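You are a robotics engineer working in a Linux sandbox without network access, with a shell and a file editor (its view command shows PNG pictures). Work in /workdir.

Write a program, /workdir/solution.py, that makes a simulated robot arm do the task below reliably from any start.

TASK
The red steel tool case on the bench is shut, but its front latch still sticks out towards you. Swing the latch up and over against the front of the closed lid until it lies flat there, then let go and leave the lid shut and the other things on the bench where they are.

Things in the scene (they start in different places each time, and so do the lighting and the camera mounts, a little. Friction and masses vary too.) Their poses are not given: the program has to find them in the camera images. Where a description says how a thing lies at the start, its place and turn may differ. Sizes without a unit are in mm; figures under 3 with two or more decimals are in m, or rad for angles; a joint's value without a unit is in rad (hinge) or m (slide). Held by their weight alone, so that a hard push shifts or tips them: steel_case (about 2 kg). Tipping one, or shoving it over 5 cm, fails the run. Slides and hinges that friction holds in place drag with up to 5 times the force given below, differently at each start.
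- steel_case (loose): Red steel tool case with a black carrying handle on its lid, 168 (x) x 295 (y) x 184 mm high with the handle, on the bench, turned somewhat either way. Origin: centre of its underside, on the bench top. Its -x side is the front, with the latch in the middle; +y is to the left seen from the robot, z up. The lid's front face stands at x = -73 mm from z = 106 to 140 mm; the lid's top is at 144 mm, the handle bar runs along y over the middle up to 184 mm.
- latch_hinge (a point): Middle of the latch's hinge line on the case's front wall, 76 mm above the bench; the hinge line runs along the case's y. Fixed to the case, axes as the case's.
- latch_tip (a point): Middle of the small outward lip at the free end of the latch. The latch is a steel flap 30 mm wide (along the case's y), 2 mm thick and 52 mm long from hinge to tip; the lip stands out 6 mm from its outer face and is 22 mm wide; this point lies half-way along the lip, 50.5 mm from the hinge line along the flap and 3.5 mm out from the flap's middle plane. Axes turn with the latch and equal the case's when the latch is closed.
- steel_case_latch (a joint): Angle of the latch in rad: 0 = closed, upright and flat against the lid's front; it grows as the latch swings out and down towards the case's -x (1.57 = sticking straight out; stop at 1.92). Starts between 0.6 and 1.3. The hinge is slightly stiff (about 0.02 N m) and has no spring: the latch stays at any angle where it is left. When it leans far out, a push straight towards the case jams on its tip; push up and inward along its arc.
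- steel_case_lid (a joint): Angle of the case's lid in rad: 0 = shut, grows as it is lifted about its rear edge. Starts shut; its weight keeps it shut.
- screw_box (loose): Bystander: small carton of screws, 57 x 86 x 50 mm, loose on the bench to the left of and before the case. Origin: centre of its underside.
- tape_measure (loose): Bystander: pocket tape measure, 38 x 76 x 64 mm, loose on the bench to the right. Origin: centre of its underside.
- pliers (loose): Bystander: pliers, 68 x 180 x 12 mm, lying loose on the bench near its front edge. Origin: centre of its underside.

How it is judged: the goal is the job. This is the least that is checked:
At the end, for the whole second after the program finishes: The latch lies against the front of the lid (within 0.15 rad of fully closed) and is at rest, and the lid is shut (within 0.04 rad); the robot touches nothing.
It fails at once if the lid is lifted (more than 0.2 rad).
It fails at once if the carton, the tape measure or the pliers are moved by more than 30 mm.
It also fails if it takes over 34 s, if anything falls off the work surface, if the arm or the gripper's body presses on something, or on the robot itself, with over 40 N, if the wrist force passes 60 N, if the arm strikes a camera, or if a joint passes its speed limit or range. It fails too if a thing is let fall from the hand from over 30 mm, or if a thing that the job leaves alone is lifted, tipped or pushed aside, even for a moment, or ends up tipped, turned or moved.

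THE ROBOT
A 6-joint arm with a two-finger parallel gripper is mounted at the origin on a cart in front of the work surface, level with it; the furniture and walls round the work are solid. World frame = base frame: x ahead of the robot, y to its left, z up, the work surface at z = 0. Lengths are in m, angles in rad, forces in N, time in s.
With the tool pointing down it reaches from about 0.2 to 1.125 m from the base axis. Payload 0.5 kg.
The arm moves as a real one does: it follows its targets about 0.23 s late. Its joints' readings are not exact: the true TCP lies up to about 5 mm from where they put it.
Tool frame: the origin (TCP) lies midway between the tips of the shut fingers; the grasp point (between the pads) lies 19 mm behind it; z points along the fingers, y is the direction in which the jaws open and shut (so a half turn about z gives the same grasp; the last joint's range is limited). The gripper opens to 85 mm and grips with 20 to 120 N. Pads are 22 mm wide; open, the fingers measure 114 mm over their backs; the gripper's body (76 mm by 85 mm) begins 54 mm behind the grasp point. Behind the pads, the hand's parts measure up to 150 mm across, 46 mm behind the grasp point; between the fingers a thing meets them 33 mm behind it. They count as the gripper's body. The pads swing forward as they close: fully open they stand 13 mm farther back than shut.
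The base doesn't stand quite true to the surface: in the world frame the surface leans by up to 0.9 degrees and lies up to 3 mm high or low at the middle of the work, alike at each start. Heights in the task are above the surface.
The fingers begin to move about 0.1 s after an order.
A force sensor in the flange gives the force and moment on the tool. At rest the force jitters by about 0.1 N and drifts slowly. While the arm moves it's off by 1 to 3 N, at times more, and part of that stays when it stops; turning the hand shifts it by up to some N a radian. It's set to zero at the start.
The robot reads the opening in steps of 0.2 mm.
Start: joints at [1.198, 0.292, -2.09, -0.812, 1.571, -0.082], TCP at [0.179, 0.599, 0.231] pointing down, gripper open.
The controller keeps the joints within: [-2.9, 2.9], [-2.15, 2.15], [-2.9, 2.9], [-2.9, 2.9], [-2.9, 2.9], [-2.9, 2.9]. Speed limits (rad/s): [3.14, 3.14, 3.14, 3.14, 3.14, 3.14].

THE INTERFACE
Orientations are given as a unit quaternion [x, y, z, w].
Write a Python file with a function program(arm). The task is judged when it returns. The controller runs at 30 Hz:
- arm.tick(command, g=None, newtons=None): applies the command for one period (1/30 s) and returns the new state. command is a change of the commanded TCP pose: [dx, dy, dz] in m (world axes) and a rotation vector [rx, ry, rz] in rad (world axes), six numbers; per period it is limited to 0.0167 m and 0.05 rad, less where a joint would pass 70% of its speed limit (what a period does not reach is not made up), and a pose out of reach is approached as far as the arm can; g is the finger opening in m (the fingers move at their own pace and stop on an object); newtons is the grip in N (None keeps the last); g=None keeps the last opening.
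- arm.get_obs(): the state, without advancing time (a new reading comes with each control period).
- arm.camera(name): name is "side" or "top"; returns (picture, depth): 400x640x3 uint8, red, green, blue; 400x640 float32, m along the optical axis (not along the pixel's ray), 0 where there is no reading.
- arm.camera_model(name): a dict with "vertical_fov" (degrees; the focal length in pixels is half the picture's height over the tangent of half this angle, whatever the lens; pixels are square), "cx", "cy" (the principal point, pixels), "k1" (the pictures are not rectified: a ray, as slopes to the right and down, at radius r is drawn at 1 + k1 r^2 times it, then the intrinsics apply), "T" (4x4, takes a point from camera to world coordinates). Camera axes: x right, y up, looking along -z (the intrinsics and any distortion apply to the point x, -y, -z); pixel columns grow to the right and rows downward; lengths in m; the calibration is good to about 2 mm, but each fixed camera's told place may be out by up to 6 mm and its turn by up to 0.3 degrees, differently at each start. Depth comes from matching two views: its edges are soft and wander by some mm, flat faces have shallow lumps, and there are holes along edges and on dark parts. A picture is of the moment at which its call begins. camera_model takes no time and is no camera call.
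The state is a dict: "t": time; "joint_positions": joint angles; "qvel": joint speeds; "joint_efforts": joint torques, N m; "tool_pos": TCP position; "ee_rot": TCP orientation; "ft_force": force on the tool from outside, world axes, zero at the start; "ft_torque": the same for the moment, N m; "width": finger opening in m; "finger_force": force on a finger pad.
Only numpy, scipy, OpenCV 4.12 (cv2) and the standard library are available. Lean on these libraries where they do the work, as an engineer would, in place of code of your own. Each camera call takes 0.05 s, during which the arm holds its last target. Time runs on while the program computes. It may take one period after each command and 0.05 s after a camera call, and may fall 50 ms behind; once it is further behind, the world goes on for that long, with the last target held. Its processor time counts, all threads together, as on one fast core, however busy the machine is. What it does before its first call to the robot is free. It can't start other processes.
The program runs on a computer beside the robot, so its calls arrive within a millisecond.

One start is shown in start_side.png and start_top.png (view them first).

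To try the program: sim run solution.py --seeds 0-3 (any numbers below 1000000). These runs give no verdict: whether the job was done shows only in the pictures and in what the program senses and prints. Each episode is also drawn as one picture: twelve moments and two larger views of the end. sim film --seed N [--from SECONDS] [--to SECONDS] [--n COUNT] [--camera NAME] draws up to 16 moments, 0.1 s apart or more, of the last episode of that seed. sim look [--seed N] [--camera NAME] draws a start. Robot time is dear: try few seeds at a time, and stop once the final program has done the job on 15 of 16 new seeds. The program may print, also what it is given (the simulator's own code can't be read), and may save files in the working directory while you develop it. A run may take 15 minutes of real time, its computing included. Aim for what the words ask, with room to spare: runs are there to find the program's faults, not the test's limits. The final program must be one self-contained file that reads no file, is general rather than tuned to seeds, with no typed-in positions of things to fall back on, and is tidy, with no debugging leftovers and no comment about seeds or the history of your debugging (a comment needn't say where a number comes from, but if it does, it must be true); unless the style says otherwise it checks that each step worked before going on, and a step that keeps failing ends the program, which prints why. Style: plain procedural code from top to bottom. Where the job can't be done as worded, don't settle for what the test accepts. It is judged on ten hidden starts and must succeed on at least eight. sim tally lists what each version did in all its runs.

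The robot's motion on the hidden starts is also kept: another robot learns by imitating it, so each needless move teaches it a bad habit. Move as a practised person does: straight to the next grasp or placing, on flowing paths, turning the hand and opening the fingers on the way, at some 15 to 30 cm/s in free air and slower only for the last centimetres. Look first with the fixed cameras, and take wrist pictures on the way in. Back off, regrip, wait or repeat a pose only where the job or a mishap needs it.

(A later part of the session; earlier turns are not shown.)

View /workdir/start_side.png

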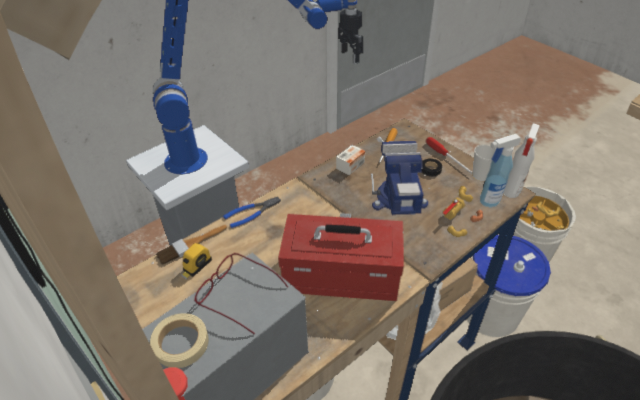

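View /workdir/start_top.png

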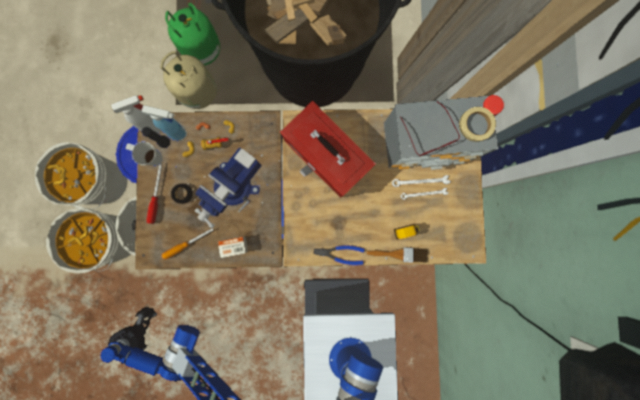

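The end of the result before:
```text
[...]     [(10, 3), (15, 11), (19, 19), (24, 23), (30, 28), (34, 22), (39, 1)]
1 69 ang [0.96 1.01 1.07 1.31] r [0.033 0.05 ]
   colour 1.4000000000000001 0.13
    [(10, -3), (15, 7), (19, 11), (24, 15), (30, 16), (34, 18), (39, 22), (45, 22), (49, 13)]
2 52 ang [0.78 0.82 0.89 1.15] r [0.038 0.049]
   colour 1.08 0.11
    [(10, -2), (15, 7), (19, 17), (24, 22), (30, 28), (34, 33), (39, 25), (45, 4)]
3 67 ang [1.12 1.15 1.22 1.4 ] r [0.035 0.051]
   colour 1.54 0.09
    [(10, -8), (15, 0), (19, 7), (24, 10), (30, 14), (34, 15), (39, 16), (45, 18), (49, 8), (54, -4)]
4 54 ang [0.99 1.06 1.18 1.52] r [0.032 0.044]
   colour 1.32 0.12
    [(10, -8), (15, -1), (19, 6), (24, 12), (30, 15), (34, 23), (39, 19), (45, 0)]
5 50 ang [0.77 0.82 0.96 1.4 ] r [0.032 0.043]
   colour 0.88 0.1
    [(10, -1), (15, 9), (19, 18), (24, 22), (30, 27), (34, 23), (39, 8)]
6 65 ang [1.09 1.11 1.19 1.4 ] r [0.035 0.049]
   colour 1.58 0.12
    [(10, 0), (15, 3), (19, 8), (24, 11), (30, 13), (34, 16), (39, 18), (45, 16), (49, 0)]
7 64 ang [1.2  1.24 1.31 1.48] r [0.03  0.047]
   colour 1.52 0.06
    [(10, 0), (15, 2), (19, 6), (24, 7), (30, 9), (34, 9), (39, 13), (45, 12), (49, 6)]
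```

```bash
cd /workdir; cat > solution.py <<'E'
"""Close the front latch of the red tool case with the side of the shut fingertips.

Both fixed cameras locate the case and the top one gives the latch's angle. The tilted
hand scoops under the latch's lip, follows its arc, stops when the latch meets the lid,
and draws back. "Case frame" below: x into the front wall, y along the hinge, z up.
"""
import cv2
import numpy as np
from scipy.interpolate import BPoly
from scipy.optimize import least_squares
from scipy.spatial.transform import Rotation, Slerp

DT = 1 / 30

# The case: (half depth, half length, height) of the lid's rims and of the bottom.
CASE_RIMS = [(0.073, 0.146, 0.140), (0.073, 0.146, 0.106), (0.070, 0.143, 0.0)]
LID_TOP = 0.142
HINGE = np.array([-0.074, 0.0, 0.076])
LIP_RADIUS = 0.051           # hinge to the lip's outer edge
LIP_LEAD = 0.14              # that edge leans out this much farther than the flap

# The hand, in the case frame: jaws along the hinge, fingers pointing down and inward.
TILT = np.radians(42)
ALONG = np.array([np.sin(TILT), 0.0, -np.cos(TILT)])    # along the fingers
ACROSS = np.array([np.cos(TILT), 0.0, np.sin(TILT)])    # out of the side that pushes
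HALF_PAD = 0.011
LIP_SEAT = 0.018             # the lip rides this far behind the fingertips
ENTRY_GAP = 0.30             # the stroke begins this angle below the lip
TOUCH_RANGE = 0.011          # the lid is felt for this far either side of its seen place

FREE_SPEED, STROKE_SPEED, TOUCH_SPEED = 0.28, 0.06, 0.012
ACCELERATION = 0.5
SEATED_FORCE = 5.0
COLLISION_FORCE = 15.0


class Failure(Exception):
    """A step did not work; the message says why."""


# ---------------------------------------------------------------- seeing

def focal_length(model):
    return 200 / np.tan(np.radians(model["vertical_fov"]) / 2)


def project(model, points):
    """World points to pixels."""
    local = (points - model["T"][:3, 3]) @ model["T"][:3, :3]
    slopes = local[:, :2] * [1, -1] / -local[:, 2:]
    slopes *= 1 + model["k1"] * (slopes ** 2).sum(1, keepdims=True)
    return slopes * focal_length(model) + [model["cx"], model["cy"]]


def look(arm, name):
    """One view: the camera's model, how red each pixel is, and each pixel's world point."""
    picture, depth = arm.camera(name)
    model = arm.camera_model(name)
    red, green, blue = cv2.split(cv2.GaussianBlur(picture.astype(np.float32), (0, 0), 0.5))
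    redness = (red - np.maximum(green, blue)) / (red + 1)
    rows, columns = np.indices(depth.shape, dtype=np.float32)
    x = (columns - model["cx"]) / focal_length(model)
    y = (rows - model["cy"]) / focal_length(model)
    stretch = 1.0
    for _ in range(3):
        stretch = 1 + model["k1"] * (x * x + y * y) / stretch ** 2
    depth = np.where(depth > 0, depth, np.nan)
    local = np.dstack([x / stretch * depth, -y / stretch * depth, -depth])
    return model, redness, cv2.transform(local, model["T"][:3])


def lid_mask(view):
    """The largest red patch at the height of the lid."""
    _, redness, cloud = view
    mask = (redness > 0.45) & (np.abs(cloud[..., 2] - LID_TOP) < 0.03)
    count, labels, stats, _ = cv2.connectedComponentsWithStats(mask.astype(np.uint8))
    if count < 2 or stats[1:, cv2.CC_STAT_AREA].max() < 1000:
        raise Failure("the case's lid is not in view")
    return labels == 1 + stats[1:, cv2.CC_STAT_AREA].argmax()


def to_world(case, points):
    """Case-frame points to the world; case is (x, y, yaw)."""
    return Rotation.from_euler("z", case[2]).apply(points) + [case[0], case[1], 0.0]


def to_case(case, points):
    return Rotation.from_euler("z", -case[2]).apply(points - [case[0], case[1], 0.0])


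def fit_outline(view, lid, guess):
    """Fit the case's silhouette to the red outline; returns its pose and the share that fits."""
    model, redness, _ = view
    zoom, border = 3, 90
    rows, columns = np.nonzero(lid)
    top, left = max(rows.min() - border, 0), max(columns.min() - border, 0)
    crop = redness[top:rows.max() + border, left:columns.max() + border]
    mask = cv2.resize(crop, None, fx=zoom, fy=zoom) > 0.7 * np.median(redness[lid])
    mask = cv2.morphologyEx(mask.astype(np.uint8), cv2.MORPH_OPEN, np.ones((7, 7), np.uint8))
    contours, _ = cv2.findContours(mask, cv2.RETR_EXTERNAL, cv2.CHAIN_APPROX_NONE)
    middle = (zoom * (columns.mean() - left), zoom * (rows.mean() - top))
    contour = max(contours, key=lambda c: cv2.pointPolygonTest(c, middle, True))
    outline = (contour[::4, 0] + 0.5) / zoom - 0.5 + [left, top]
    corners = np.array([(i * x, j * y, z) for x, y, z in CASE_RIMS for i in (-1, 1) for j in (-1, 1)])

    def misfit(p):
        pixels = project(model, to_world(p, corners))
        hull = pixels[cv2.convexHull(pixels.astype(np.float32), returnPoints=False)[:, 0]]
        normals = (np.roll(hull, -1, axis=0) - hull)[:, ::-1] * [1, -1]
        normals /= np.linalg.norm(normals, axis=1, keepdims=True)
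        return (outline @ normals.T - (hull * normals).sum(1)).max(1) - p[3]  # p[3]: edge blur

    fit = least_squares(misfit, [*guess, 0.0], loss="cauchy", f_scale=0.5,
                        x_scale=[0.003, 0.003, 0.02, 1.0], ftol=1e-4, max_nfev=30)
    return fit.x[:3], np.mean(np.abs(fit.fun) < 1.5)


def latch_angles(view, lid, case):
    """Angles about the hinge of the top camera's points that stand out where the latch swings."""
    model, _, cloud = view
    eye = model["T"][:3, 3]
    scale = (eye[2] - LID_TOP) / (eye[2] - np.median(cloud[lid, 2]))    # cancels the depth's bias
    points = cloud[np.abs(cloud[..., 2] - LID_TOP) < 0.1]
    x, y, z = (to_case(case, eye + (points - eye) * scale) - HINGE).T
    on_latch = (np.abs(y) < 0.009) & (x < -0.016) & (z > -0.008) & (np.hypot(x, z) < 0.06)
    return np.arctan2(-x, z)[on_latch]


def survey(arm):
    """Returns the case's pose, the pose as the top camera alone sees it, and the latch's angle."""
    top = look(arm, "top")
    lid = lid_mask(top)
    footprint = top[2][lid, :2]
    short_axis = np.linalg.eigh(np.cov(footprint.T))[1][:, 0]
    guess = [*footprint.mean(0), np.arctan(short_axis[1] / short_axis[0])]
    from_top, share = fit_outline(top, lid, guess)
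    if share < 0.6:
        raise Failure("the red outline does not match the case")
    angles = latch_angles(top, lid, from_top)
    if len(angles) < 6:
        raise Failure("no latch is seen sticking out of the case's front")

    # The cameras' mounting errors are independent, so their mean is the better position.
    case = from_top.copy()
    side = look(arm, "side")
    from_side, share = fit_outline(side, lid_mask(side), from_top)
    if share > 0.5 and np.linalg.norm(from_side[:2] - from_top[:2]) < 0.025:
        case[:2] = (from_top[:2] + from_side[:2]) / 2
    return case, from_top, np.clip(np.percentile(angles, 40), 0.6, 1.35)


# ---------------------------------------------------------------- planning

def stroke_points(angle):
    """TCP path in the case frame, from below the lip until the latch is almost upright."""
    lean = np.linspace(angle + LIP_LEAD + ENTRY_GAP, 0.0, 300)
    lip = LIP_RADIUS * np.column_stack([-np.sin(lean), np.zeros_like(lean), np.cos(lean)])
    fingertip_edge = lip + LIP_SEAT * ALONG
    fingertip_edge = fingertip_edge[fingertip_edge[:, 0] < -TOUCH_RANGE]
    return HINGE + fingertip_edge - HALF_PAD * ACROSS


def bezier(*controls):
    return BPoly(np.array(controls)[:, None, :], [0, 1])(np.linspace(0, 1, 400))


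def timed(path, limits, end_speed=0.0):
    """Sample a path once per period, within speed limits given per point and ACCELERATION."""
    steps = np.linalg.norm(np.diff(path, axis=0), axis=1)
    distance = np.r_[0.0, np.cumsum(steps)]
    squared = np.broadcast_to(limits, distance.shape) ** 2
    squared[0], squared[-1] = 0.0, end_speed ** 2
    gain = 2 * ACCELERATION * distance
    squared = np.minimum.accumulate(squared - gain) + gain
    squared = np.minimum.accumulate((squared + gain)[::-1])[::-1] - gain
    speed = np.sqrt(np.maximum(squared, 0.0))
    times = np.r_[0.0, np.cumsum(2 * steps / (speed[1:] + speed[:-1]))]
    ticks = np.linspace(0, times[-1], int(np.ceil(times[-1] / DT)) + 1)
    return np.column_stack([np.interp(ticks, times, axis) for axis in path.T])
E
cat > dev.py <<'E'

import pickle,time
def program(arm):
    log=[]
    case,ct,ang=survey(arm)
    o=arm.get_obs();print(case,ct,ang,o['t'])
    st=stroke_points(ang)
    p0=to_case(case,o['tool_pos']);e=st[0]
    ap=bezier(p0,(p0+e)/2*[1,1,0]+[-.1,0,.27],e+[-.04,0,.16],e+[-.03,0,.0],e)
    path=to_world(case,np.vstack([ap[:-1],st]))
    lim=np.r_[np.full(399,FREE_SPEED),np.full(len(st),STROKE_SPEED)]
    T=timed(path,lim,TOUCH_SPEED)
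    R1=Rotation.from_euler('z',case[2])*Rotation.from_matrix(np.column_stack([ACROSS,[0,-1,0],ALONG]))
    R0=Rotation.from_quat(o['ee_rot']);rv=(R1*R0.inv()).as_rotvec()
    n=np.argmin(np.linalg.norm(T-to_world(case,e),axis=1))-6
    f=np.clip(np.arange(len(T))/n,0,1);f=f*f*(3-2*f)
    cmd=T[0].copy()
    def tick(d,r,ph):
        nonlocal cmd
        cmd=cmd+d;o=arm.tick(np.r_[d,r],g=0.0,newtons=40);log.append((ph,cmd,o));return o
    for i in range(1,len(T)): o=tick(T[i]-T[i-1],rv*(f[i]-f[i-1]),0 if i<n+6 else 1)
    fw=np.array([np.cos(case[2]),np.sin(case[2]),0])
    base=np.mean([l[2]['ft_force'] for l in log[n+6:n+12]],0)
    for i in range(60):
        o=tick(fw*TOUCH_SPEED*DT,np.zeros(3),2)
        if -(o['ft_force']-base)@fw>6:break
    B=timed(bezier(cmd,cmd-fw*.04,cmd-fw*.06+[0,0,.06]),.2)
    for i in range(1,len(B)): tick(B[i]-B[i-1],np.zeros(3),3)
    for i in range(10): tick(np.zeros(3),np.zeros(3),4)
    pics={c:arm.camera(c) for c in('top','side')}
    v=look(arm,'top');print('after',latch_angles(v,lid_mask(v),ct).round(2))
    pickle.dump((case,ang,log,pics),open('data/log_%.3f_%.3f.pkl'%tuple(case[:2]),'wb'))
E
cat solution.py dev.py > t.py; sim run t.py --seeds 0,7 || sim run t.py --seeds 0-1
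```

```text
seed 0: ran (8.45 s)
  peaks (forces smoothed over 0.04 s; joint_speed as a share of its limit): {'wrist_N': 5.8, 'joint_speed': 0.28}
  printed:
    [0.59990449 0.17004778 0.81857687] [0.6031594  0.16808364 0.81857687] 0.8457665039171651 0.1
    after []
seed 7: ran (8.45 s)
  peaks (forces smoothed over 0.04 s; joint_speed as a share of its limit): {'wrist_N': 4.57, 'joint_speed': 0.66}
  printed:
    [ 0.53387315  0.11464191 -0.06003021] [ 0.53676415  0.11384498 -0.06003021] 1.2142192934329439 0.1
    after [1.55 1.2  1.13 1.64 1.39 0.89 1.19 1.5  1.5 ]
seed 0 drawn, picture: /workdir/pics/film_10_0.png
seed 7 drawn, picture: /workdir/pics/film_10_7.png
2 run
```

View /workdir/pics/film_10_0.png

View /workdir/pics/film_10_7.png

```bash
cd /workdir; cat > lg.py <<'E'
import sys,pickle,numpy as np
from solution import *
np.set_printoptions(linewidth=220,suppress=True,precision=2)
for fn in sys.argv[1:]:
    case,ang,log,pics=pickle.load(open(fn,'rb'));print(fn,ang)
    R=Rotation.from_euler('z',-case[2])
    for i,(ph,cmd,o) in enumerate(log):
        if ph==0 and i%8: continue
        if ph in(1,3,4) and i%2: continue
        E=lambda p:(to_case(case,p)+HALF_PAD*ACROSS-HINGE)*1e3
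        print(ph,'%.2f'%o['t'],E(cmd).round(1),E(o['tool_pos']).round(1),'F',R.apply(o['ft_force']),o['joint_positions'] if ph==0 or i%10==0 else '')
E
python3 lg.py data/log*
```

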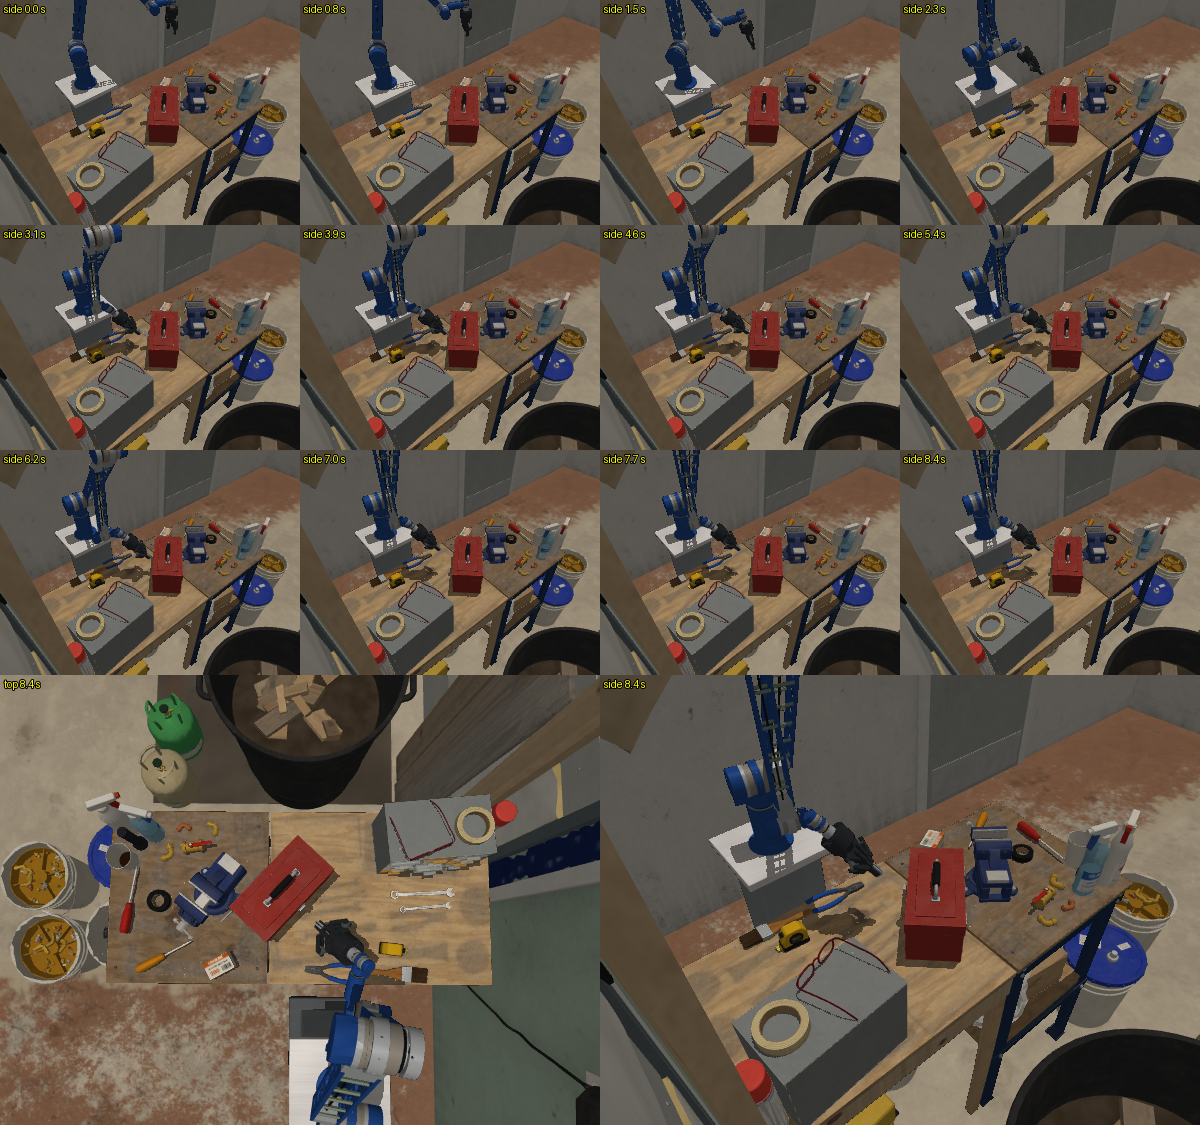

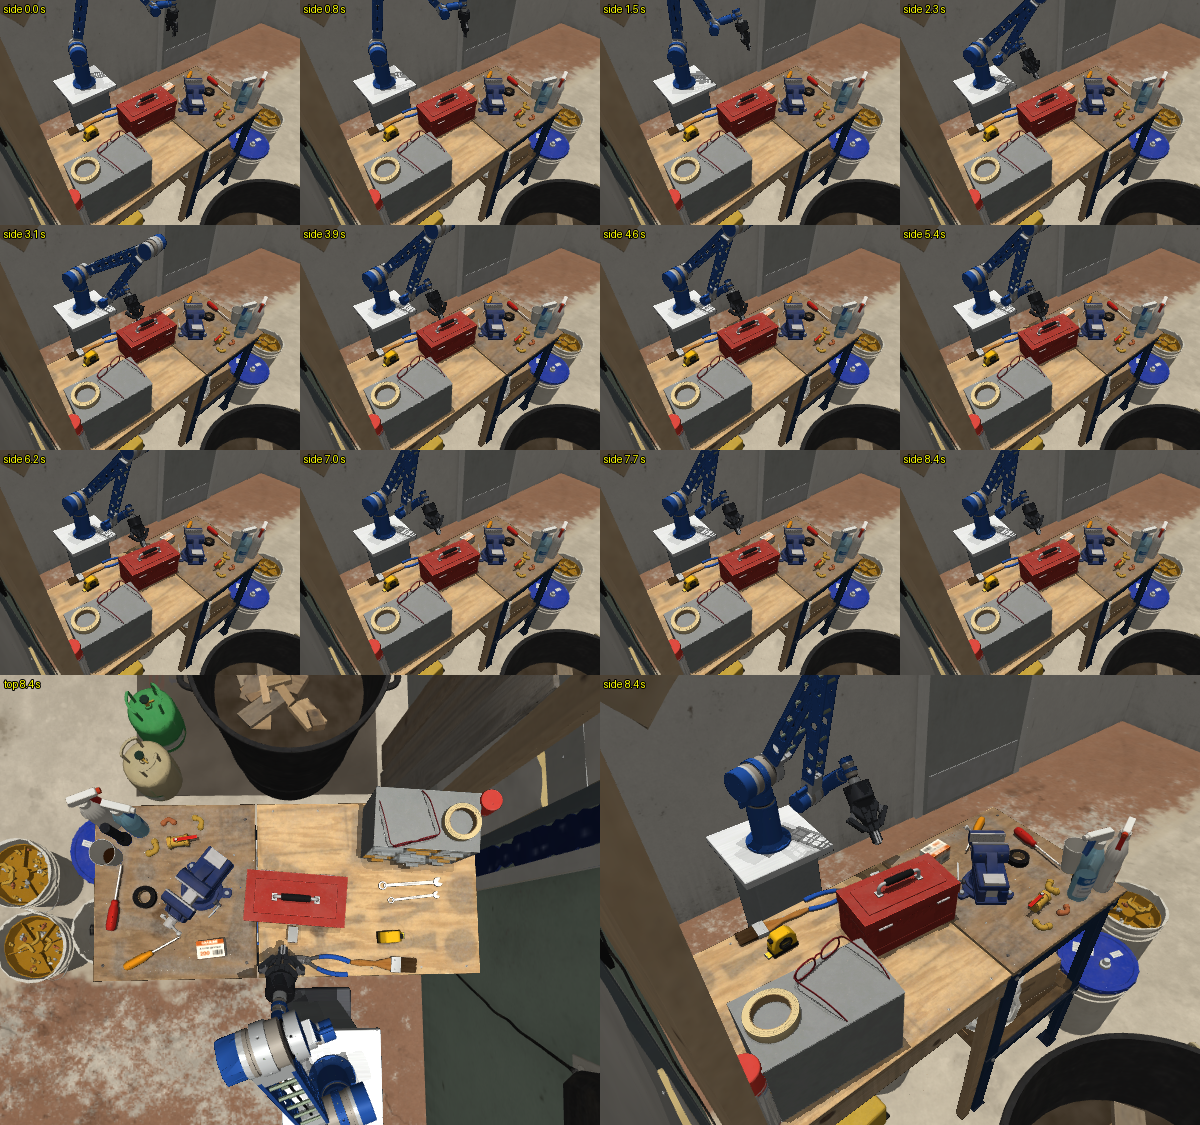

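```text
data/log_0.534_0.115.pkl 1.2142192934329439
0 0.13 [-301.1  460.4  161.6] [-301.2  461.2  161.5] F [-0.06  0.02 -0.09] [ 1.2   0.29 -2.09 -0.81  1.57 -0.08]
0 0.40 [-297.7  439.5  164.9] [-301.1  459.4  161.3] F [ 0.25  0.69 -0.46] [ 1.2   0.29 -2.1  -0.82  1.57 -0.07]
0 0.67 [-284.7  384.2  170.7] [-296.2  430.3  166.2] F [-0.97  0.5  -0.76] [ 1.18  0.24 -2.17 -0.88  1.54 -0.02]
0 0.93 [-260.7  314.   171.9] [-280.1  372.   171.7] F [-0.48 -0.63  0.67] [ 1.14  0.16 -2.31 -1.    1.49  0.06]
0 1.20 [-230.8  246.4  165.7] [-254.8  303.8  171.6] F [ 0.44 -0.43  0.31] [ 1.07  0.08 -2.46 -1.16  1.43  0.16]
0 1.47 [-196.7  182.1  151.6] [-223.8  237.3  165.1] F [-0.07  0.12  0.53] [ 0.98  0.06 -2.61 -1.39  1.36  0.25]
0 1.73 [-159.9  121.9  128.6] [-188.5  174.8  152.7] F [-1.06 -2.6   2.54] [ 0.86  0.14 -2.74 -1.72  1.29  0.32]
0 2.00 [-121.8   68.1   94.8] [-150.6  116.7  127.9] F [ 0.65 -1.59  0.5 ] [ 0.71  0.4  -2.85 -2.2   1.26  0.36]
0 2.27 [-84.7  24.5  47.9] [-109.9   66.4   92.5] F [-2.12 -1.1   0.64] [ 0.54  0.78 -2.89 -2.71  1.26  0.35]
0 2.53 [-55.4   2.4  -1.3] [-67.1  34.6  53.2] F [-1.33 -1.98  0.94] [ 0.41  0.97 -2.83 -2.88  1.28  0.34]
1 2.73 [-39.8   0.  -17.6] [-39.2  25.   25.3] F [ 0.   -2.26  0.28] 
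1 2.80 [-38.9   0.  -14.6] [-32.5  24.4  17.4] F [-4.18  2.01  1.81] [ 0.34  1.05 -2.75 -2.9   1.3   0.31]
1 2.87 [-38.9   0.  -10.6] [-26.3  23.1  12.1] F [-2.67  0.57  1.65] 
1 2.93 [-38.5  -0.   -6.7] [-22.4  22.5   8.7] F [-3.14  0.15  1.74] 
1 3.00 [-37.8   0.   -2.7] [-20.8  21.8   6.2] F [-3.27 -0.14  1.4 ] 
1 3.07 [-36.9   0.    1.1] [-20.   21.3   5.8] F [-3.26 -0.19 -0.46] 
1 3.13 [-35.6   0.    4.9] [-18.9  21.2   7.9] F [-2.14 -0.14 -1.79] [ 0.32  1.05 -2.72 -2.85  1.31  0.3 ]
1 3.20 [-34.   -0.    8.5] [-17.3  21.2  11.6] F [-1.73 -0.65 -0.9 ] 
1 3.27 [-32.2   0.   12. ] [-15.5  21.2  15.9] F [-1.45 -1.34 -0.76] 
1 3.33 [-30.1   0.   15.4] [-13.6  21.   20.5] F [-1.4  -2.19 -0.15] 
1 3.40 [-27.7   0.   18.6] [-11.9  21.   24.7] F [-1.89 -2.36  0.6 ] 
1 3.47 [-25.1  -0.   21.6] [-10.3  20.9  28.6] F [-1.52 -2.55  0.21] [ 0.31  0.96 -2.72 -2.78  1.32  0.29]
1 3.53 [-22.2   0.   24.4] [-8.9 20.7 32.3] F [-1.53 -1.93  0.73] 
1 3.60 [-19.2   0.   26.9] [-6.8 20.7 35.6] F [-2.36 -1.47  0.05] 
1 3.67 [-15.9   0.   29.3] [-4.1 20.8 38.7] F [-2.19 -2.02 -0.26] 
1 3.73 [-12.7  -0.   31.2] [-1.2 20.9 41.5] F [-2.1  -2.36 -0.35] 
1 3.80 [-11.1  -0.   32.1] [ 1.9 21.  44.1] F [-1.42 -2.32 -0.33] [ 0.3   0.88 -2.7  -2.69  1.33  0.28]
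2 3.83 [-10.7  -0.   32.1] [ 3.5 21.1 45.3] F [-1.8  -2.04  0.04] 
2 3.87 [-10.3  -0.   32.1] [ 5.  21.1 46.3] F [-4.02 -2.43  0.65] 
2 3.90 [-9.9  0.  32.1] [ 5.6 21.3 46.5] F [-5.34 -1.26 -3.43] 
2 3.93 [-9.5  0.  32.1] [ 6.5 21.2 47.2] F [-5.39 -2.29 -2.63] 
2 3.97 [-9.1  0.  32.1] [ 7.5 21.2 47.9] F [-4.7  -1.51 -2.32] 
2 4.00 [-8.7  0.  32.1] [ 8.4 21.2 48.4] F [-4.45 -1.6  -2.47] 
2 4.03 [-8.3  0.  32.1] [ 9.2 21.2 48.8] F [-4.17 -1.31 -2.72] 
2 4.07 [-7.9  0.  32.1] [ 9.9 21.2 49. ] F [-4.89 -1.18 -3.03] 
2 4.10 [-7.5  0.  32.1] [10.6 21.3 49.2] F [-5.01 -1.56 -2.5 ] 
2 4.13 [-7.1  0.  32.1] [11.2 21.3 49.3] F [-5.31 -1.85 -2.64] [ 0.29  0.85 -2.69 -2.64  1.33  0.27]
2 4.17 [-6.7  0.  32.1] [11.7 21.3 49.3] F [-5.24 -1.98 -2.51] 
2 4.20 [-6.3  0.  32.1] [12.2 21.3 49.4] F [-5.05 -2.11 -2.56] 
2 4.23 [-5.9  0.  32.1] [12.7 21.3 49.4] F [-5.13 -1.77 -2.75] 
2 4.27 [-5.5  0.  32.1] [13.2 21.3 49.4] F [-5.09 -1.9  -2.75] 
2 4.30 [-5.1  0.  32.1] [13.6 21.3 49.5] F [-5.36 -1.84 -2.41] 
2 4.33 [-4.7  0.  32.1] [14.1 21.3 49.5] F [-5.17 -1.62 -2.82] 
2 4.37 [-4.3  0.  32.1] [14.6 21.3 49.6] F [-4.63 -1.62 -2.53] 
2 4.40 [-3.9  0.  32.1] [15.  21.3 49.6] F [-4.86 -1.72 -3.07] 
2 4.43 [-3.5  0.  32.1] [15.4 21.3 49.6] F [-4.62 -1.35 -2.82] 
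2 4.47 [-3.1  0.  32.1] [15.9 21.3 49.7] F [-4.42 -1.28 -2.99] [ 0.29  0.84 -2.68 -2.62  1.33  0.27]
2 4.50 [-2.7  0.  32.1] [16.3 21.3 49.7] F [-4.87 -1.3  -2.88] 
2 4.53 [-2.3  0.  32.1] [16.7 21.2 49.8] F [-5.1  -1.21 -2.55] 
2 4.57 [-1.9  0.  32.1] [17.2 21.2 49.8] F [-4.84 -1.26 -2.39] 
2 4.60 [-1.5  0.  32.1] [17.6 21.2 49.8] F [-5.09 -1.3  -2.49] 
2 4.63 [-1.1  0.  32.1] [18.  21.2 49.9] F [-5.17 -0.99 -2.55] 
2 4.67 [-0.7  0.  32.1] [18.4 21.2 49.9] F [-5.05 -1.27 -2.76] 
2 4.70 [-0.3  0.  32.1] [18.8 21.2 49.9] F [-4.86 -1.23 -2.49] 
2 4.73 [ 0.1  0.  32.1] [19.2 21.2 49.9] F [-4.95 -1.03 -2.32] 
2 4.77 [ 0.5  0.  32.1] [19.6 21.2 49.9] F [-5.27 -1.08 -2.45] 
2 4.80 [ 0.9  0.  32.1] [20.1 21.2 50. ] F [-5.34 -1.44 -1.91] [ 0.28  0.83 -2.67 -2.61  1.34  0.27]
2 4.83 [ 1.3  0.  32.1] [20.5 21.2 50. ] F [-5.15 -1.28 -2.11] 
2 4.87 [ 1.7  0.  32.1] [20.9 21.2 50. ] F [-5.15 -1.16 -2.3 ] 
2 4.90 [ 2.1  0.  32.1] [21.3 21.2 50. ] F [-5.08 -1.62 -2.26] 
2 4.93 [ 2.5  0.  32.1] [21.7 21.2 50. ] F [-5.08 -2.06 -2.52] 
2 4.97 [ 2.9  0.  32.1] [22.1 21.2 50. ] F [-4.96 -1.72 -2.37] 
2 5.00 [ 3.3  0.  32.1] [22.5 21.2 50. ] F [-4.97 -1.53 -2.11] 
2 5.03 [ 3.7  0.  32.1] [22.9 21.2 50. ] F [-4.98 -1.63 -2.33] 
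2 5.07 [ 4.1  0.  32.1] [23.3 21.2 50. ] F [-5.21 -1.81 -2.57] 
2 5.10 [ 4.5  0.  32.1] [23.7 21.2 50. ] F [-5.15 -1.1  -2.28] 
2 5.13 [ 4.9  0.  32.1] [24.1 21.2 50. ] F [-5.21 -1.65 -2.23] [ 0.28  0.83 -2.66 -2.6   1.34  0.26]
2 5.17 [ 5.3  0.  32.1] [24.5 21.2 50. ] F [-5.11 -1.61 -2.61] 
2 5.20 [ 5.7  0.  32.1] [24.9 21.2 50. ] F [-5.29 -1.53 -2.36] 
2 5.23 [ 6.1  0.  32.1] [25.3 21.2 50. ] F [-5.26 -1.58 -2.63] 
2 5.27 [ 6.5  0.  32.1] [25.7 21.2 50. ] F [-5.08 -1.66 -2.24] 
2 5.30 [ 6.9  0.  32.1] [26.1 21.2 50. ] F [-5.42 -1.85 -2.75] 
2 5.33 [ 7.3  0.  32.1] [26.5 21.2 50. ] F [-5.52 -1.81 -2.64] 
2 5.37 [ 7.7  0.  32.1] [26.9 21.2 50. ] F [-5.31 -1.81 -2.78] 
2 5.40 [ 8.1  0.  32.1] [27.3 21.2 50. ] F [-5.   -1.59 -2.78] 
2 5.43 [ 8.5  0.  32.1] [27.7 21.2 50. ] F [-4.89 -1.35 -2.86] 
2 5.47 [ 8.9  0.  32.1] [28.1 21.2 50. ] F [-4.81 -1.22 -2.84] [ 0.28  0.82 -2.65 -2.59  1.34  0.26]
2 5.50 [ 9.3  0.  32.1] [28.5 21.2 50. ] F [-5.28 -1.34 -2.92] 
2 5.53 [ 9.7  0.  32.1] [28.9 21.2 50. ] F [-5.26 -1.19 -2.53] 
2 5.57 [10.1  0.  32.1] [29.3 21.2 50. ] F [-5.3  -1.09 -3.07] 
2 5.60 [10.5  0.  32.1] [29.7 21.2 50. ] F [-5.31 -1.26 -3.1 ] 
2 5.63 [10.9  0.  32.1] [30.1 21.2 50. ] F [-5.22 -1.54 -3.12] 
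2 5.67 [11.3  0.  32.1] [30.5 21.2 50. ] F [-4.79 -1.81 -3.02] 
2 5.70 [11.7  0.  32.1] [30.9 21.2 50. ] F [-4.63 -1.67 -3.03] 
2 5.73 [12.1  0.  32.1] [31.3 21.2 50. ] F [-4.97 -1.57 -2.27] 
2 5.77 [12.5  0.  32.1] [31.7 21.2 50. ] F [-5.04 -1.59 -2.31] 
2 5.80 [12.9  0.  32.1] [32.1 21.2 50. ] F [-5.02 -1.38 -2.68] [ 0.27  0.82 -2.65 -2.57  1.34  0.26]
3 5.87 [11.9  0.  32.1] [32.9 21.2 50. ] F [-4.73 -1.27 -2.62] 
3 5.93 [ 8.6  0.  32.3] [33.6 21.2 50.1] F [-5.   -1.61 -2.3 ] 
3 6.00 [ 3.3  0.  33. ] [33.8 21.2 50.2] F [-4.36 -1.65 -2.04] 
3 6.07 [-4.   0.  35.1] [33.8 21.2 50.3] F [-4.46 -1.52 -2.38] 
3 6.13 [-12.7   0.   39.5] [33.1 20.6 52.6] F [-0.83 -2.12  0.39] [ 0.27  0.82 -2.65 -2.58  1.34  0.26]
3 6.20 [-21.9   0.   47. ] [28.7 20.  54.5] F [-0.6  -1.43  0.51] 
3 6.27 [-30.3   0.   57. ] [21.2 19.6 55.8] F [-0.99 -1.87  0.68] 
3 6.33 [-36.6   0.   67.2] [12.1 19.6 58.8] F [-1.1  -2.06  0.  ] 
3 6.40 [-40.8   0.   75.9] [ 3.3 19.9 65.2] F [-0.74 -2.04 -0.55] 
3 6.47 [-43.8   0.   82.9] [-4.2 20.4 74.2] F [-1.37 -1.64  0.46] [ 0.31  0.77 -2.73 -2.6   1.32  0.29]
3 6.53 [-45.7   0.   88. ] [-10.4  20.7  82.7] F [-1.67 -2.03  0.4 ] 
3 6.60 [-46.7   0.   91.1] [-15.2  20.8  91. ] F [-1.11 -2.6   1.06] 
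3 6.67 [-47.1   0.   92.1] [-18.7  20.9  98. ] F [-1.36 -1.61  1.03] 
4 6.73 [-47.1   0.   92.1] [-21.2  20.9 103.5] F [-2.04 -2.64  0.32] 
4 6.80 [-47.1   0.   92.1] [-22.9  21.  106.8] F [-1.58 -2.54  0.56] [ 0.33  0.65 -2.77 -2.52  1.31  0.3 ]
4 6.87 [-47.1   0.   92.1] [-23.8  21.  108.7] F [-1.43 -1.85  0.53] 
4 6.93 [-47.1   0.   92.1] [-24.4  21.1 109.5] F [-1.31 -2.35  0.21] 
4 7.00 [-47.1   0.   92.1] [-24.7  21.1 109.7] F [-1.38 -2.36  0.23] 
data/log_0.600_0.170.pkl 0.8457665039171651
0 0.13 [106.5 599.  161.6] [107.  599.8 161.5] F [-0.21 -0.09  0.12] [ 1.2   0.29 -2.09 -0.81  1.57 -0.08]
0 0.40 [ 96.  580.3 164. ] [106.  598.5 161.1] F [0.26 0.82 0.27] [ 1.2   0.29 -2.1  -0.82  1.57 -0.08]
0 0.67 [ 69.7 529.3 169.2] [ 91.7 571.8 165.1] F [0.47 1.28 0.19] [ 1.17  0.25 -2.16 -0.87  1.57 -0.1 ]
0 0.93 [ 38.9 461.5 173.4] [ 65.  516.5 170.9] F [-0.09  0.46 -0.9 ] [ 1.09  0.17 -2.29 -0.98  1.57 -0.14]
0 1.20 [ 11.8 392.  174. ] [ 35.9 448.7 174.5] F [1.63 0.07 0.17] [ 0.97  0.09 -2.42 -1.12  1.58 -0.2 ]
0 1.47 [-11.6 321.3 170.5] [  9.7 379.1 174.4] F [ 0.43 -0.1   0.98] [ 0.81  0.04 -2.55 -1.3   1.61 -0.3 ]
0 1.73 [-31.2 249.9 161.6] [-12.8 308.5 173.2] F [ 1.35 -0.57  1.77] [ 0.61  0.04 -2.66 -1.5   1.69 -0.42]
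0 2.00 [-46.9 178.8 145.6] [-31.5 237.5 164.4] F [ 0.01 -0.6   2.17] [ 0.38  0.11 -2.73 -1.72  1.81 -0.55]
0 2.27 [-57.8 109.7 119.8] [-46.  166.8 147.1] F [ 0.09 -0.36  3.35] [ 0.16  0.26 -2.77 -1.92  1.94 -0.68]
0 2.53 [-61.9  47.3  79.8] [-58.2 101.3 118.1] F [-1.75  0.19  3.5 ] [-0.03  0.44 -2.76 -2.09  2.06 -0.79]
0 2.80 [-54.8   6.9  27.1] [-60.   41.1  76. ] F [-0.02 -2.51  2.3 ] [-0.15  0.63 -2.7  -2.21  2.14 -0.85]
1 3.07 [-37.1   0.    1. ] [-51.6   7.6  28.1] F [ 0.42 -1.53  3.02] 
1 3.13 [-35.7   0.    4.6] [-48.7   3.5  19.7] F [-0.93 -2.17  2.54] [-0.19  0.83 -2.61 -2.32  2.17 -0.86]
1 3.20 [-34.1   0.    8.2] [-45.1   1.2  14.1] F [-0.95 -1.89  2.66] 
1 3.27 [-32.3   0.   11.8] [-41.6   0.1  11.4] F [-0.3  -1.93  3.12] 
1 3.33 [-30.2   0.   15.2] [-38.4  -0.5  11.5] F [-0.47 -1.86  3.02] 
1 3.40 [-27.8   0.   18.4] [-36.1   0.1  10.4] F [-1.08 -1.57  2.9 ] 
1 3.47 [-25.2   0.   21.4] [-33.8   0.7  10.9] F [-0.67 -1.03  2.77] [-0.16  0.84 -2.58 -2.31  2.16 -0.83]
1 3.53 [-22.4   0.   24.2] [-31.2   0.9  13.3] F [-0.06 -1.57  2.05] 
1 3.60 [-19.3   0.   26.8] [-28.4   0.9  16.5] F [-0.88 -1.51  1.87] 
1 3.67 [-16.1   0.   29.2] [-25.7   0.9  19.6] F [-1.39 -1.37 -0.34] 
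1 3.73 [-12.9  -0.   31.1] [-22.9   0.9  22.4] F [-0.61 -1.73 -1.24] 
1 3.80 [-11.2   0.   32. ] [-19.9   0.8  25.1] F [-2.97 -1.63 -2.37] [-0.13  0.8  -2.56 -2.26  2.15 -0.81]
2 3.83 [-10.8   0.   32. ] [-18.6   0.9  26.2] F [-3.17 -2.29 -2.49] 
2 3.87 [-10.4   0.   32. ] [-17.2   0.9  27.4] F [-3.33 -1.91 -2.79] 
2 3.90 [-10.   0.  32.] [-15.8   0.9  28.7] F [-3.48 -2.11 -2.42] 
2 3.93 [-9.6  0.  32. ] [-14.4   0.8  29.9] F [-3.34 -0.88 -1.76] 
2 3.97 [-9.2  0.  32. ] [-13.2   0.8  30.9] F [-3.24 -1.31 -0.91] 
2 4.00 [-8.8  0.  32. ] [-12.2   0.7  31.7] F [-2.91 -0.63 -0.11] 
2 4.03 [-8.4  0.  32. ] [-11.2   0.6  32.3] F [-2.62 -0.78  0.58] 
2 4.07 [-8.  0. 32.] [-10.4   0.6  32.8] F [-2.41 -1.05  1.11] 
2 4.10 [-7.6  0.  32. ] [-9.8  0.5 33.1] F [-2.55 -1.34  0.72] 
2 4.13 [-7.2  0.  32. ] [-9.2  0.5 33.3] F [-2.76 -1.97  1.08] [-0.12  0.77 -2.55 -2.24  2.14 -0.79]
2 4.17 [-6.8  0.  32. ] [-8.6  0.4 33.5] F [-2.51 -1.17  1.03] 
2 4.20 [-6.4  0.  32. ] [-8.1  0.4 33.5] F [-2.2  -1.13  1.37] 
2 4.23 [-6.  0. 32.] [-7.7  0.4 33.5] F [-2.28 -1.49  1.25] 
2 4.27 [-5.6  0.  32. ] [-7.4  0.4 33.5] F [-5.14 -1.16  2.57] 
2 4.30 [-5.2  0.  32. ] [-7.1  0.4 33.5] F [-3.91 -1.71  2.13] 
2 4.33 [-4.8  0.  32. ] [-6.8  0.4 33.5] F [-4.88 -1.25  2.29] 
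2 4.37 [-4.4  0.  32. ] [-6.5  0.3 33.5] F [-4.63 -1.24  1.92] 
2 4.40 [-4.  0. 32.] [-6.   0.3 33.5] F [-4.89 -1.03  2.37] 
2 4.43 [-3.6  0.  32. ] [-5.6  0.2 33.5] F [-4.49 -1.07  2.37] 
2 4.47 [-3.2  0.  32. ] [-5.2  0.2 33.5] F [-4.51 -1.38  2.33] [-0.11  0.77 -2.54 -2.24  2.14 -0.78]
2 4.50 [-2.8  0.  32. ] [-4.8  0.1 33.5] F [-4.54 -1.68  2.83] 
2 4.53 [-2.4  0.  32. ] [-4.3  0.1 33.5] F [-4.55 -1.48  2.76] 
2 4.57 [-2.  0. 32.] [-3.9  0.1 33.5] F [-4.57 -1.76  2.9 ] 
2 4.60 [-1.6  0.  32. ] [-3.5  0.1 33.5] F [-4.49 -1.61  3.04] 
2 4.63 [-1.2  0.  32. ] [-3.1  0.1 33.5] F [-4.63 -1.44  3.1 ] 
2 4.67 [-0.8  0.  32. ] [-2.6  0.1 33.5] F [-5.14 -1.69  2.73] 
2 4.70 [-0.4  0.  32. ] [-2.2  0.1 33.5] F [-4.85 -1.41  3.34] 
2 4.73 [ 0.  0. 32.] [-1.8  0.1 33.5] F [-4.81 -1.82  3.36] 
2 4.77 [ 0.4  0.  32. ] [-1.4  0.1 33.5] F [-5.15 -1.72  3.09] 
2 4.80 [ 0.8  0.  32. ] [-1.   0.1 33.5] F [-4.82 -1.62  2.99] [-0.1   0.77 -2.53 -2.24  2.13 -0.77]
2 4.83 [ 1.2  0.  32. ] [-0.6  0.1 33.5] F [-4.87 -1.75  3.21] 
2 4.87 [ 1.6  0.  32. ] [-0.2  0.1 33.5] F [-5.08 -1.84  3.39] 
2 4.90 [ 2.  0. 32.] [ 0.2  0.1 33.5] F [-4.74 -1.79  3.26] 
2 4.93 [ 2.4  0.  32. ] [ 0.6  0.2 33.5] F [-4.39 -1.57  3.28] 
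2 4.97 [ 2.8  0.  32. ] [ 1.1  0.2 33.5] F [-4.8  -1.66  3.43] 
2 5.00 [ 3.2  0.  32. ] [ 1.5  0.2 33.5] F [-4.97 -1.65  3.36] 
2 5.03 [ 3.6  0.  32. ] [ 1.9  0.2 33.5] F [-4.91 -1.77  3.39] 
2 5.07 [ 4.  0. 32.] [ 2.3  0.2 33.5] F [-5.01 -1.95  3.36] 
2 5.10 [ 4.4  0.  32. ] [ 2.7  0.2 33.5] F [-5.11 -1.58  3.44] 
2 5.13 [ 4.8  0.  32. ] [ 3.1  0.2 33.5] F [-5.33 -1.62  3.48] [-0.09  0.77 -2.53 -2.23  2.13 -0.76]
2 5.17 [ 5.2  0.  32. ] [ 3.5  0.3 33.5] F [-5.78 -1.92  3.73] 
2 5.20 [ 5.6  0.  32. ] [ 3.9  0.3 33.5] F [-5.48 -1.71  3.69] 
2 5.23 [ 6.  0. 32.] [ 4.3  0.3 33.5] F [-5.21 -1.94  4.2 ] 
2 5.27 [ 6.4  0.  32. ] [ 4.7  0.3 33.5] F [-5.19 -2.15  4.13] 
2 5.30 [ 6.8  0.  32. ] [ 5.1  0.3 33.5] F [-4.76 -1.88  3.71] 
2 5.33 [ 7.2  0.  32. ] [ 5.5  0.3 33.5] F [-4.99 -1.64  3.73] 
2 5.37 [ 7.6  0.  32. ] [ 5.9  0.3 33.5] F [-4.8  -1.69  4.11] 
2 5.40 [ 8.  0. 32.] [ 6.3  0.3 33.5] F [-4.82 -1.36  3.65] 
2 5.43 [ 8.4  0.  32. ] [ 6.7  0.3 33.5] F [-5.   -1.75  3.89] 
2 5.47 [ 8.8  0.  32. ] [ 7.1  0.3 33.5] F [-5.03 -1.58  4.15] [-0.09  0.77 -2.52 -2.23  2.13 -0.76]
2 5.50 [ 9.2  0.  32. ] [ 7.5  0.3 33.5] F [-5.24 -1.69  3.78] 
2 5.53 [ 9.6  0.  32. ] [ 7.9  0.3 33.5] F [-5.05 -2.01  3.87] 
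2 5.57 [10.  0. 32.] [ 8.3  0.3 33.5] F [-5.24 -1.82  4.12] 
2 5.60 [10.4  0.  32. ] [ 8.7  0.3 33.5] F [-5.21 -1.61  4.02] 
2 5.63 [10.8  0.  32. ] [ 9.1  0.3 33.5] F [-5.06 -1.36  4.04] 
2 5.67 [11.2  0.  32. ] [ 9.5  0.3 33.5] F [-4.82 -1.91  4.36] 
2 5.70 [11.6  0.  32. ] [ 9.9  0.3 33.5] F [-5.14 -1.69  3.93] 
2 5.73 [12.  0. 32.] [10.3  0.3 33.5] F [-4.89 -2.25  4.61] 
2 5.77 [12.4  0.  32. ] [10.7  0.3 33.5] F [-4.87 -1.88  3.97] 
2 5.80 [12.8  0.  32. ] [11.1  0.3 33.5] F [-4.8  -1.63  3.91] [-0.08  0.77 -2.51 -2.23  2.12 -0.75]
3 5.87 [11.7  0.  32. ] [11.9  0.3 33.5] F [-4.66 -1.81  4.17] 
3 5.93 [ 8.5  0.  32.2] [12.6  0.3 33.5] F [-4.04 -1.88  3.64] 
3 6.00 [ 3.1  0.  33. ] [12.7  0.3 33.5] F [-3.73 -2.11  3.58] 
3 6.07 [-4.1  0.  35. ] [12.7  0.3 33.5] F [-3.44 -1.65  3.56] 
3 6.13 [-12.8   0.   39.4] [11.5  0.3 33.6] F [-0.04 -1.77  2.31] [-0.08  0.77 -2.51 -2.23  2.13 -0.76]
3 6.20 [-22.1   0.   46.9] [ 6.8  0.6 34.4] F [ 0.66 -2.11  2.85] 
3 6.27 [-30.5   0.   57. ] [-0.3  0.9 37.3] F [-0.4  -1.44  2.43] 
3 6.33 [-36.7   0.   67.1] [-9.   1.  41.6] F [-0.33 -1.71  2.73] 
3 6.40 [-41.    0.   75.9] [-17.7   0.8  48.4] F [-0.41 -1.6   2.01] 
3 6.47 [-43.9   0.   82.9] [-25.2   0.4  56.8] F [-1.01 -1.4   2.72] [-0.15  0.69 -2.58 -2.18  2.16 -0.82]
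3 6.53 [-45.8   0.   87.9] [-31.4   0.1  65.7] F [-1.34 -1.79  2.86] 
3 6.60 [-46.8   0.   91. ] [-36.1  -0.1  74. ] F [-0.88 -2.05  2.9 ] 
3 6.67 [-47.2   0.   92. ] [-39.7  -0.1  81. ] F [ 0.25 -2.16  2.86] 
4 6.73 [-47.2   0.   92. ] [-42.1  -0.1  86.5] F [-0.48 -2.    3.11] 
4 6.80 [-47.2   0.   92. ] [-43.8  -0.1  90. ] F [-0.58 -1.34  2.93] [-0.18  0.58 -2.61 -2.07  2.17 -0.86]
4 6.87 [-47.2   0.   92. ] [-44.8   0.   91.8] F [ 0.02 -1.31  2.91] 
4 6.93 [-47.2   0.   92. ] [-45.4   0.1  92.6] F [ 0.15 -1.51  3.16] 
4 7.00 [-47.2   0.   92. ] [-45.8   0.2  92.8] F [ 0.1  -1.29  2.76]
```

```bash
cd /workdir; cat > fk.py <<'E'
import pickle,glob,numpy as np
from scipy.optimize import least_squares
from scipy.spatial.transform import Rotation as Rot
np.set_printoptions(suppress=True,precision=4,linewidth=200)
O=[l[2] for f in glob.glob('data/log*') for l in pickle.load(open(f,'rb'))[2]]
q=np.array([o['joint_positions'] for o in O]);p=np.array([o['tool_pos'] for o in O]);R=Rot.from_quat([o['ee_rot'] for o in O])
import itertools
best=[]
for s4,s5,s6 in itertools.product((1,-1),repeat=3):
  for a5,a6 in (('z','y'),('x','y'),('z','x'),('x','z')):
    A=Rot.from_euler('z',q[:,0])*Rot.from_euler('y',q[:,1]-q[:,2]+s4*q[:,3])*Rot.from_euler(a5,s5*q[:,4])*Rot.from_euler(a6,s6*q[:,5])
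    D=A.inv()*R;best.append(((D*D.mean().inv()).magnitude().max(),s4,s5,s6,a5,a6,D.mean().as_matrix().round(3).tolist()))
best.sort(key=lambda b:b[0]);print(best[:2])
_,s4,s5,s6,a5,a6,_=best[0]
R1=Rot.from_euler('z',q[:,0]);R2=R1*Rot.from_euler('y',q[:,1]);R3=R2*Rot.from_euler('y',-q[:,2]);R4=R3*Rot.from_euler('y',s4*q[:,3])
cols=[np.tile([0,0,1.],(len(q),1)),R1.apply([1,0,0]),R1.apply([0,1,0]),R2.apply([0,0,1]),R2.apply([1,0,0]),R3.apply([0,0,1]),R3.apply([1,0,0]),R4.apply([0,0,1]),R4.apply([1,0,0]),R.apply([0,0,1])]
A=np.stack([c.ravel() for c in cols],1);x=np.linalg.lstsq(A,p.ravel(),rcond=None)[0];print(x,abs(A@x-p.ravel()).max())
E
python3 fk.py
```

```text
[(np.float64(1.3777505409863061e-15), 1, 1, -1, 'z', 'y', [[0.0, -1.0, 0.0], [0.0, 0.0, -1.0], [1.0, 0.0, 0.0]]), (np.float64(0.4108088171466937), 1, -1, 1, 'x', 'y', [[-0.097, -0.141, 0.985], [-0.985, -0.127, -0.115], [0.141, -0.982, -0.127]])]
[0.2419 0.     0.0511 0.5574 0.     0.4589 0.     0.1466 0.     0.2115] 7.771561172376096e-16
```

```bash
cd /workdir; cat > ik.py <<'E'
import numpy as np
def joints(p,z):
    W=p-.2115*z;r=np.hypot(W[...,0],W[...,1]);q1=np.arctan2(W[...,1],W[...,0])-np.arcsin(.0511/r)
    ph=np.arctan2(-z[...,2],z[...,0]*np.cos(q1)+z[...,1]*np.sin(q1))
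    a=np.sqrt(r*r-.0511**2)-.1466*np.sin(ph);b=W[...,2]-.2419-.1466*np.cos(ph)
    e=np.arccos((a*a+b*b-.5574**2-.4589**2)/(2*.5574*.4589))
    q2=np.arctan2(a,b)-np.arctan2(.4589*np.sin(e),.5574+.4589*np.cos(e))
    return np.stack([q1,q2,-e,ph-q2-e,a,b+.2419],-1)
if __name__=='__main__':
  np.set_printoptions(suppress=True,precision=2,linewidth=200)
  print(joints(np.array([.17888,.598,.23015]),np.array([0,0,-1.])))
  for x in(.5,.52,.535,.56,.6):
    for y in(0,.1,.18):
        out=[]
        for yaw in(-.9,-.6,-.3,0,.3,.6,.9):
            f=np.array([np.cos(yaw),np.sin(yaw),0]);p=np.array([x,y,.042])-f*.118
            al=np.radians(np.arange(0,50));z=np.sin(al)[:,None]*f+np.cos(al)[:,None]*[0,0,-1]
            q=joints(p,z);ok=(q[:,2]>-2.85)&(q[:,3]>-2.85)
            out.append(np.argmin(np.r_[ok,False])-1)
        print(x,y,out)
E
python3 ik.py | sed 's/np.int64//g'; for s in 8 9 10 11 12 13 14 15 16 17 18 19; do sim look --seed $s --camera top; done
```

```text
[ 1.2   0.29 -2.09 -0.82  0.48  0.44]
0.5 0 [(49), (40), (26), (18), (24), (49), (49)]
0.5 0.1 [(49), (49), (35), (26), (26), (34), (49)]
0.5 0.18 [(49), (49), (49), (33), (28), (32), (49)]
0.52 0 [(49), (44), (30), (27), (32), (49), (49)]
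0.52 0.1 [(49), (49), (38), (29), (29), (38), (49)]
0.52 0.18 [(49), (49), (49), (35), (31), (35), (49)]
0.535 0 [(49), (47), (32), (29), (34), (49), (49)]
0.535 0.1 [(49), (49), (40), (31), (31), (41), (49)]
0.535 0.18 [(49), (49), (49), (37), (33), (38), (49)]
0.56 0 [(49), (49), (35), (32), (38), (49), (49)]
0.56 0.1 [(49), (49), (44), (34), (35), (45), (49)]
0.56 0.18 [(49), (49), (49), (40), (36), (41), (49)]
0.6 0 [(49), (49), (41), (38), (43), (49), (49)]
0.6 0.1 [(49), (49), (48), (39), (40), (49), (49)]
0.6 0.18 [(49), (49), (49), (44), (41), (47), (49)]
picture: /workdir/pics/look_1.png
picture: /workdir/pics/look_2.png
picture: /workdir/pics/look_3.png
picture: /workdir/pics/look_4.png
picture: /workdir/pics/look_5.png
picture: /workdir/pics/look_6.png
picture: /workdir/pics/look_7.png
picture: /workdir/pics/look_8.png
picture: /workdir/pics/look_9.png
picture: /workdir/pics/look_10.png
picture: /workdir/pics/look_11.png
picture: /workdir/pics/look_12.png
```

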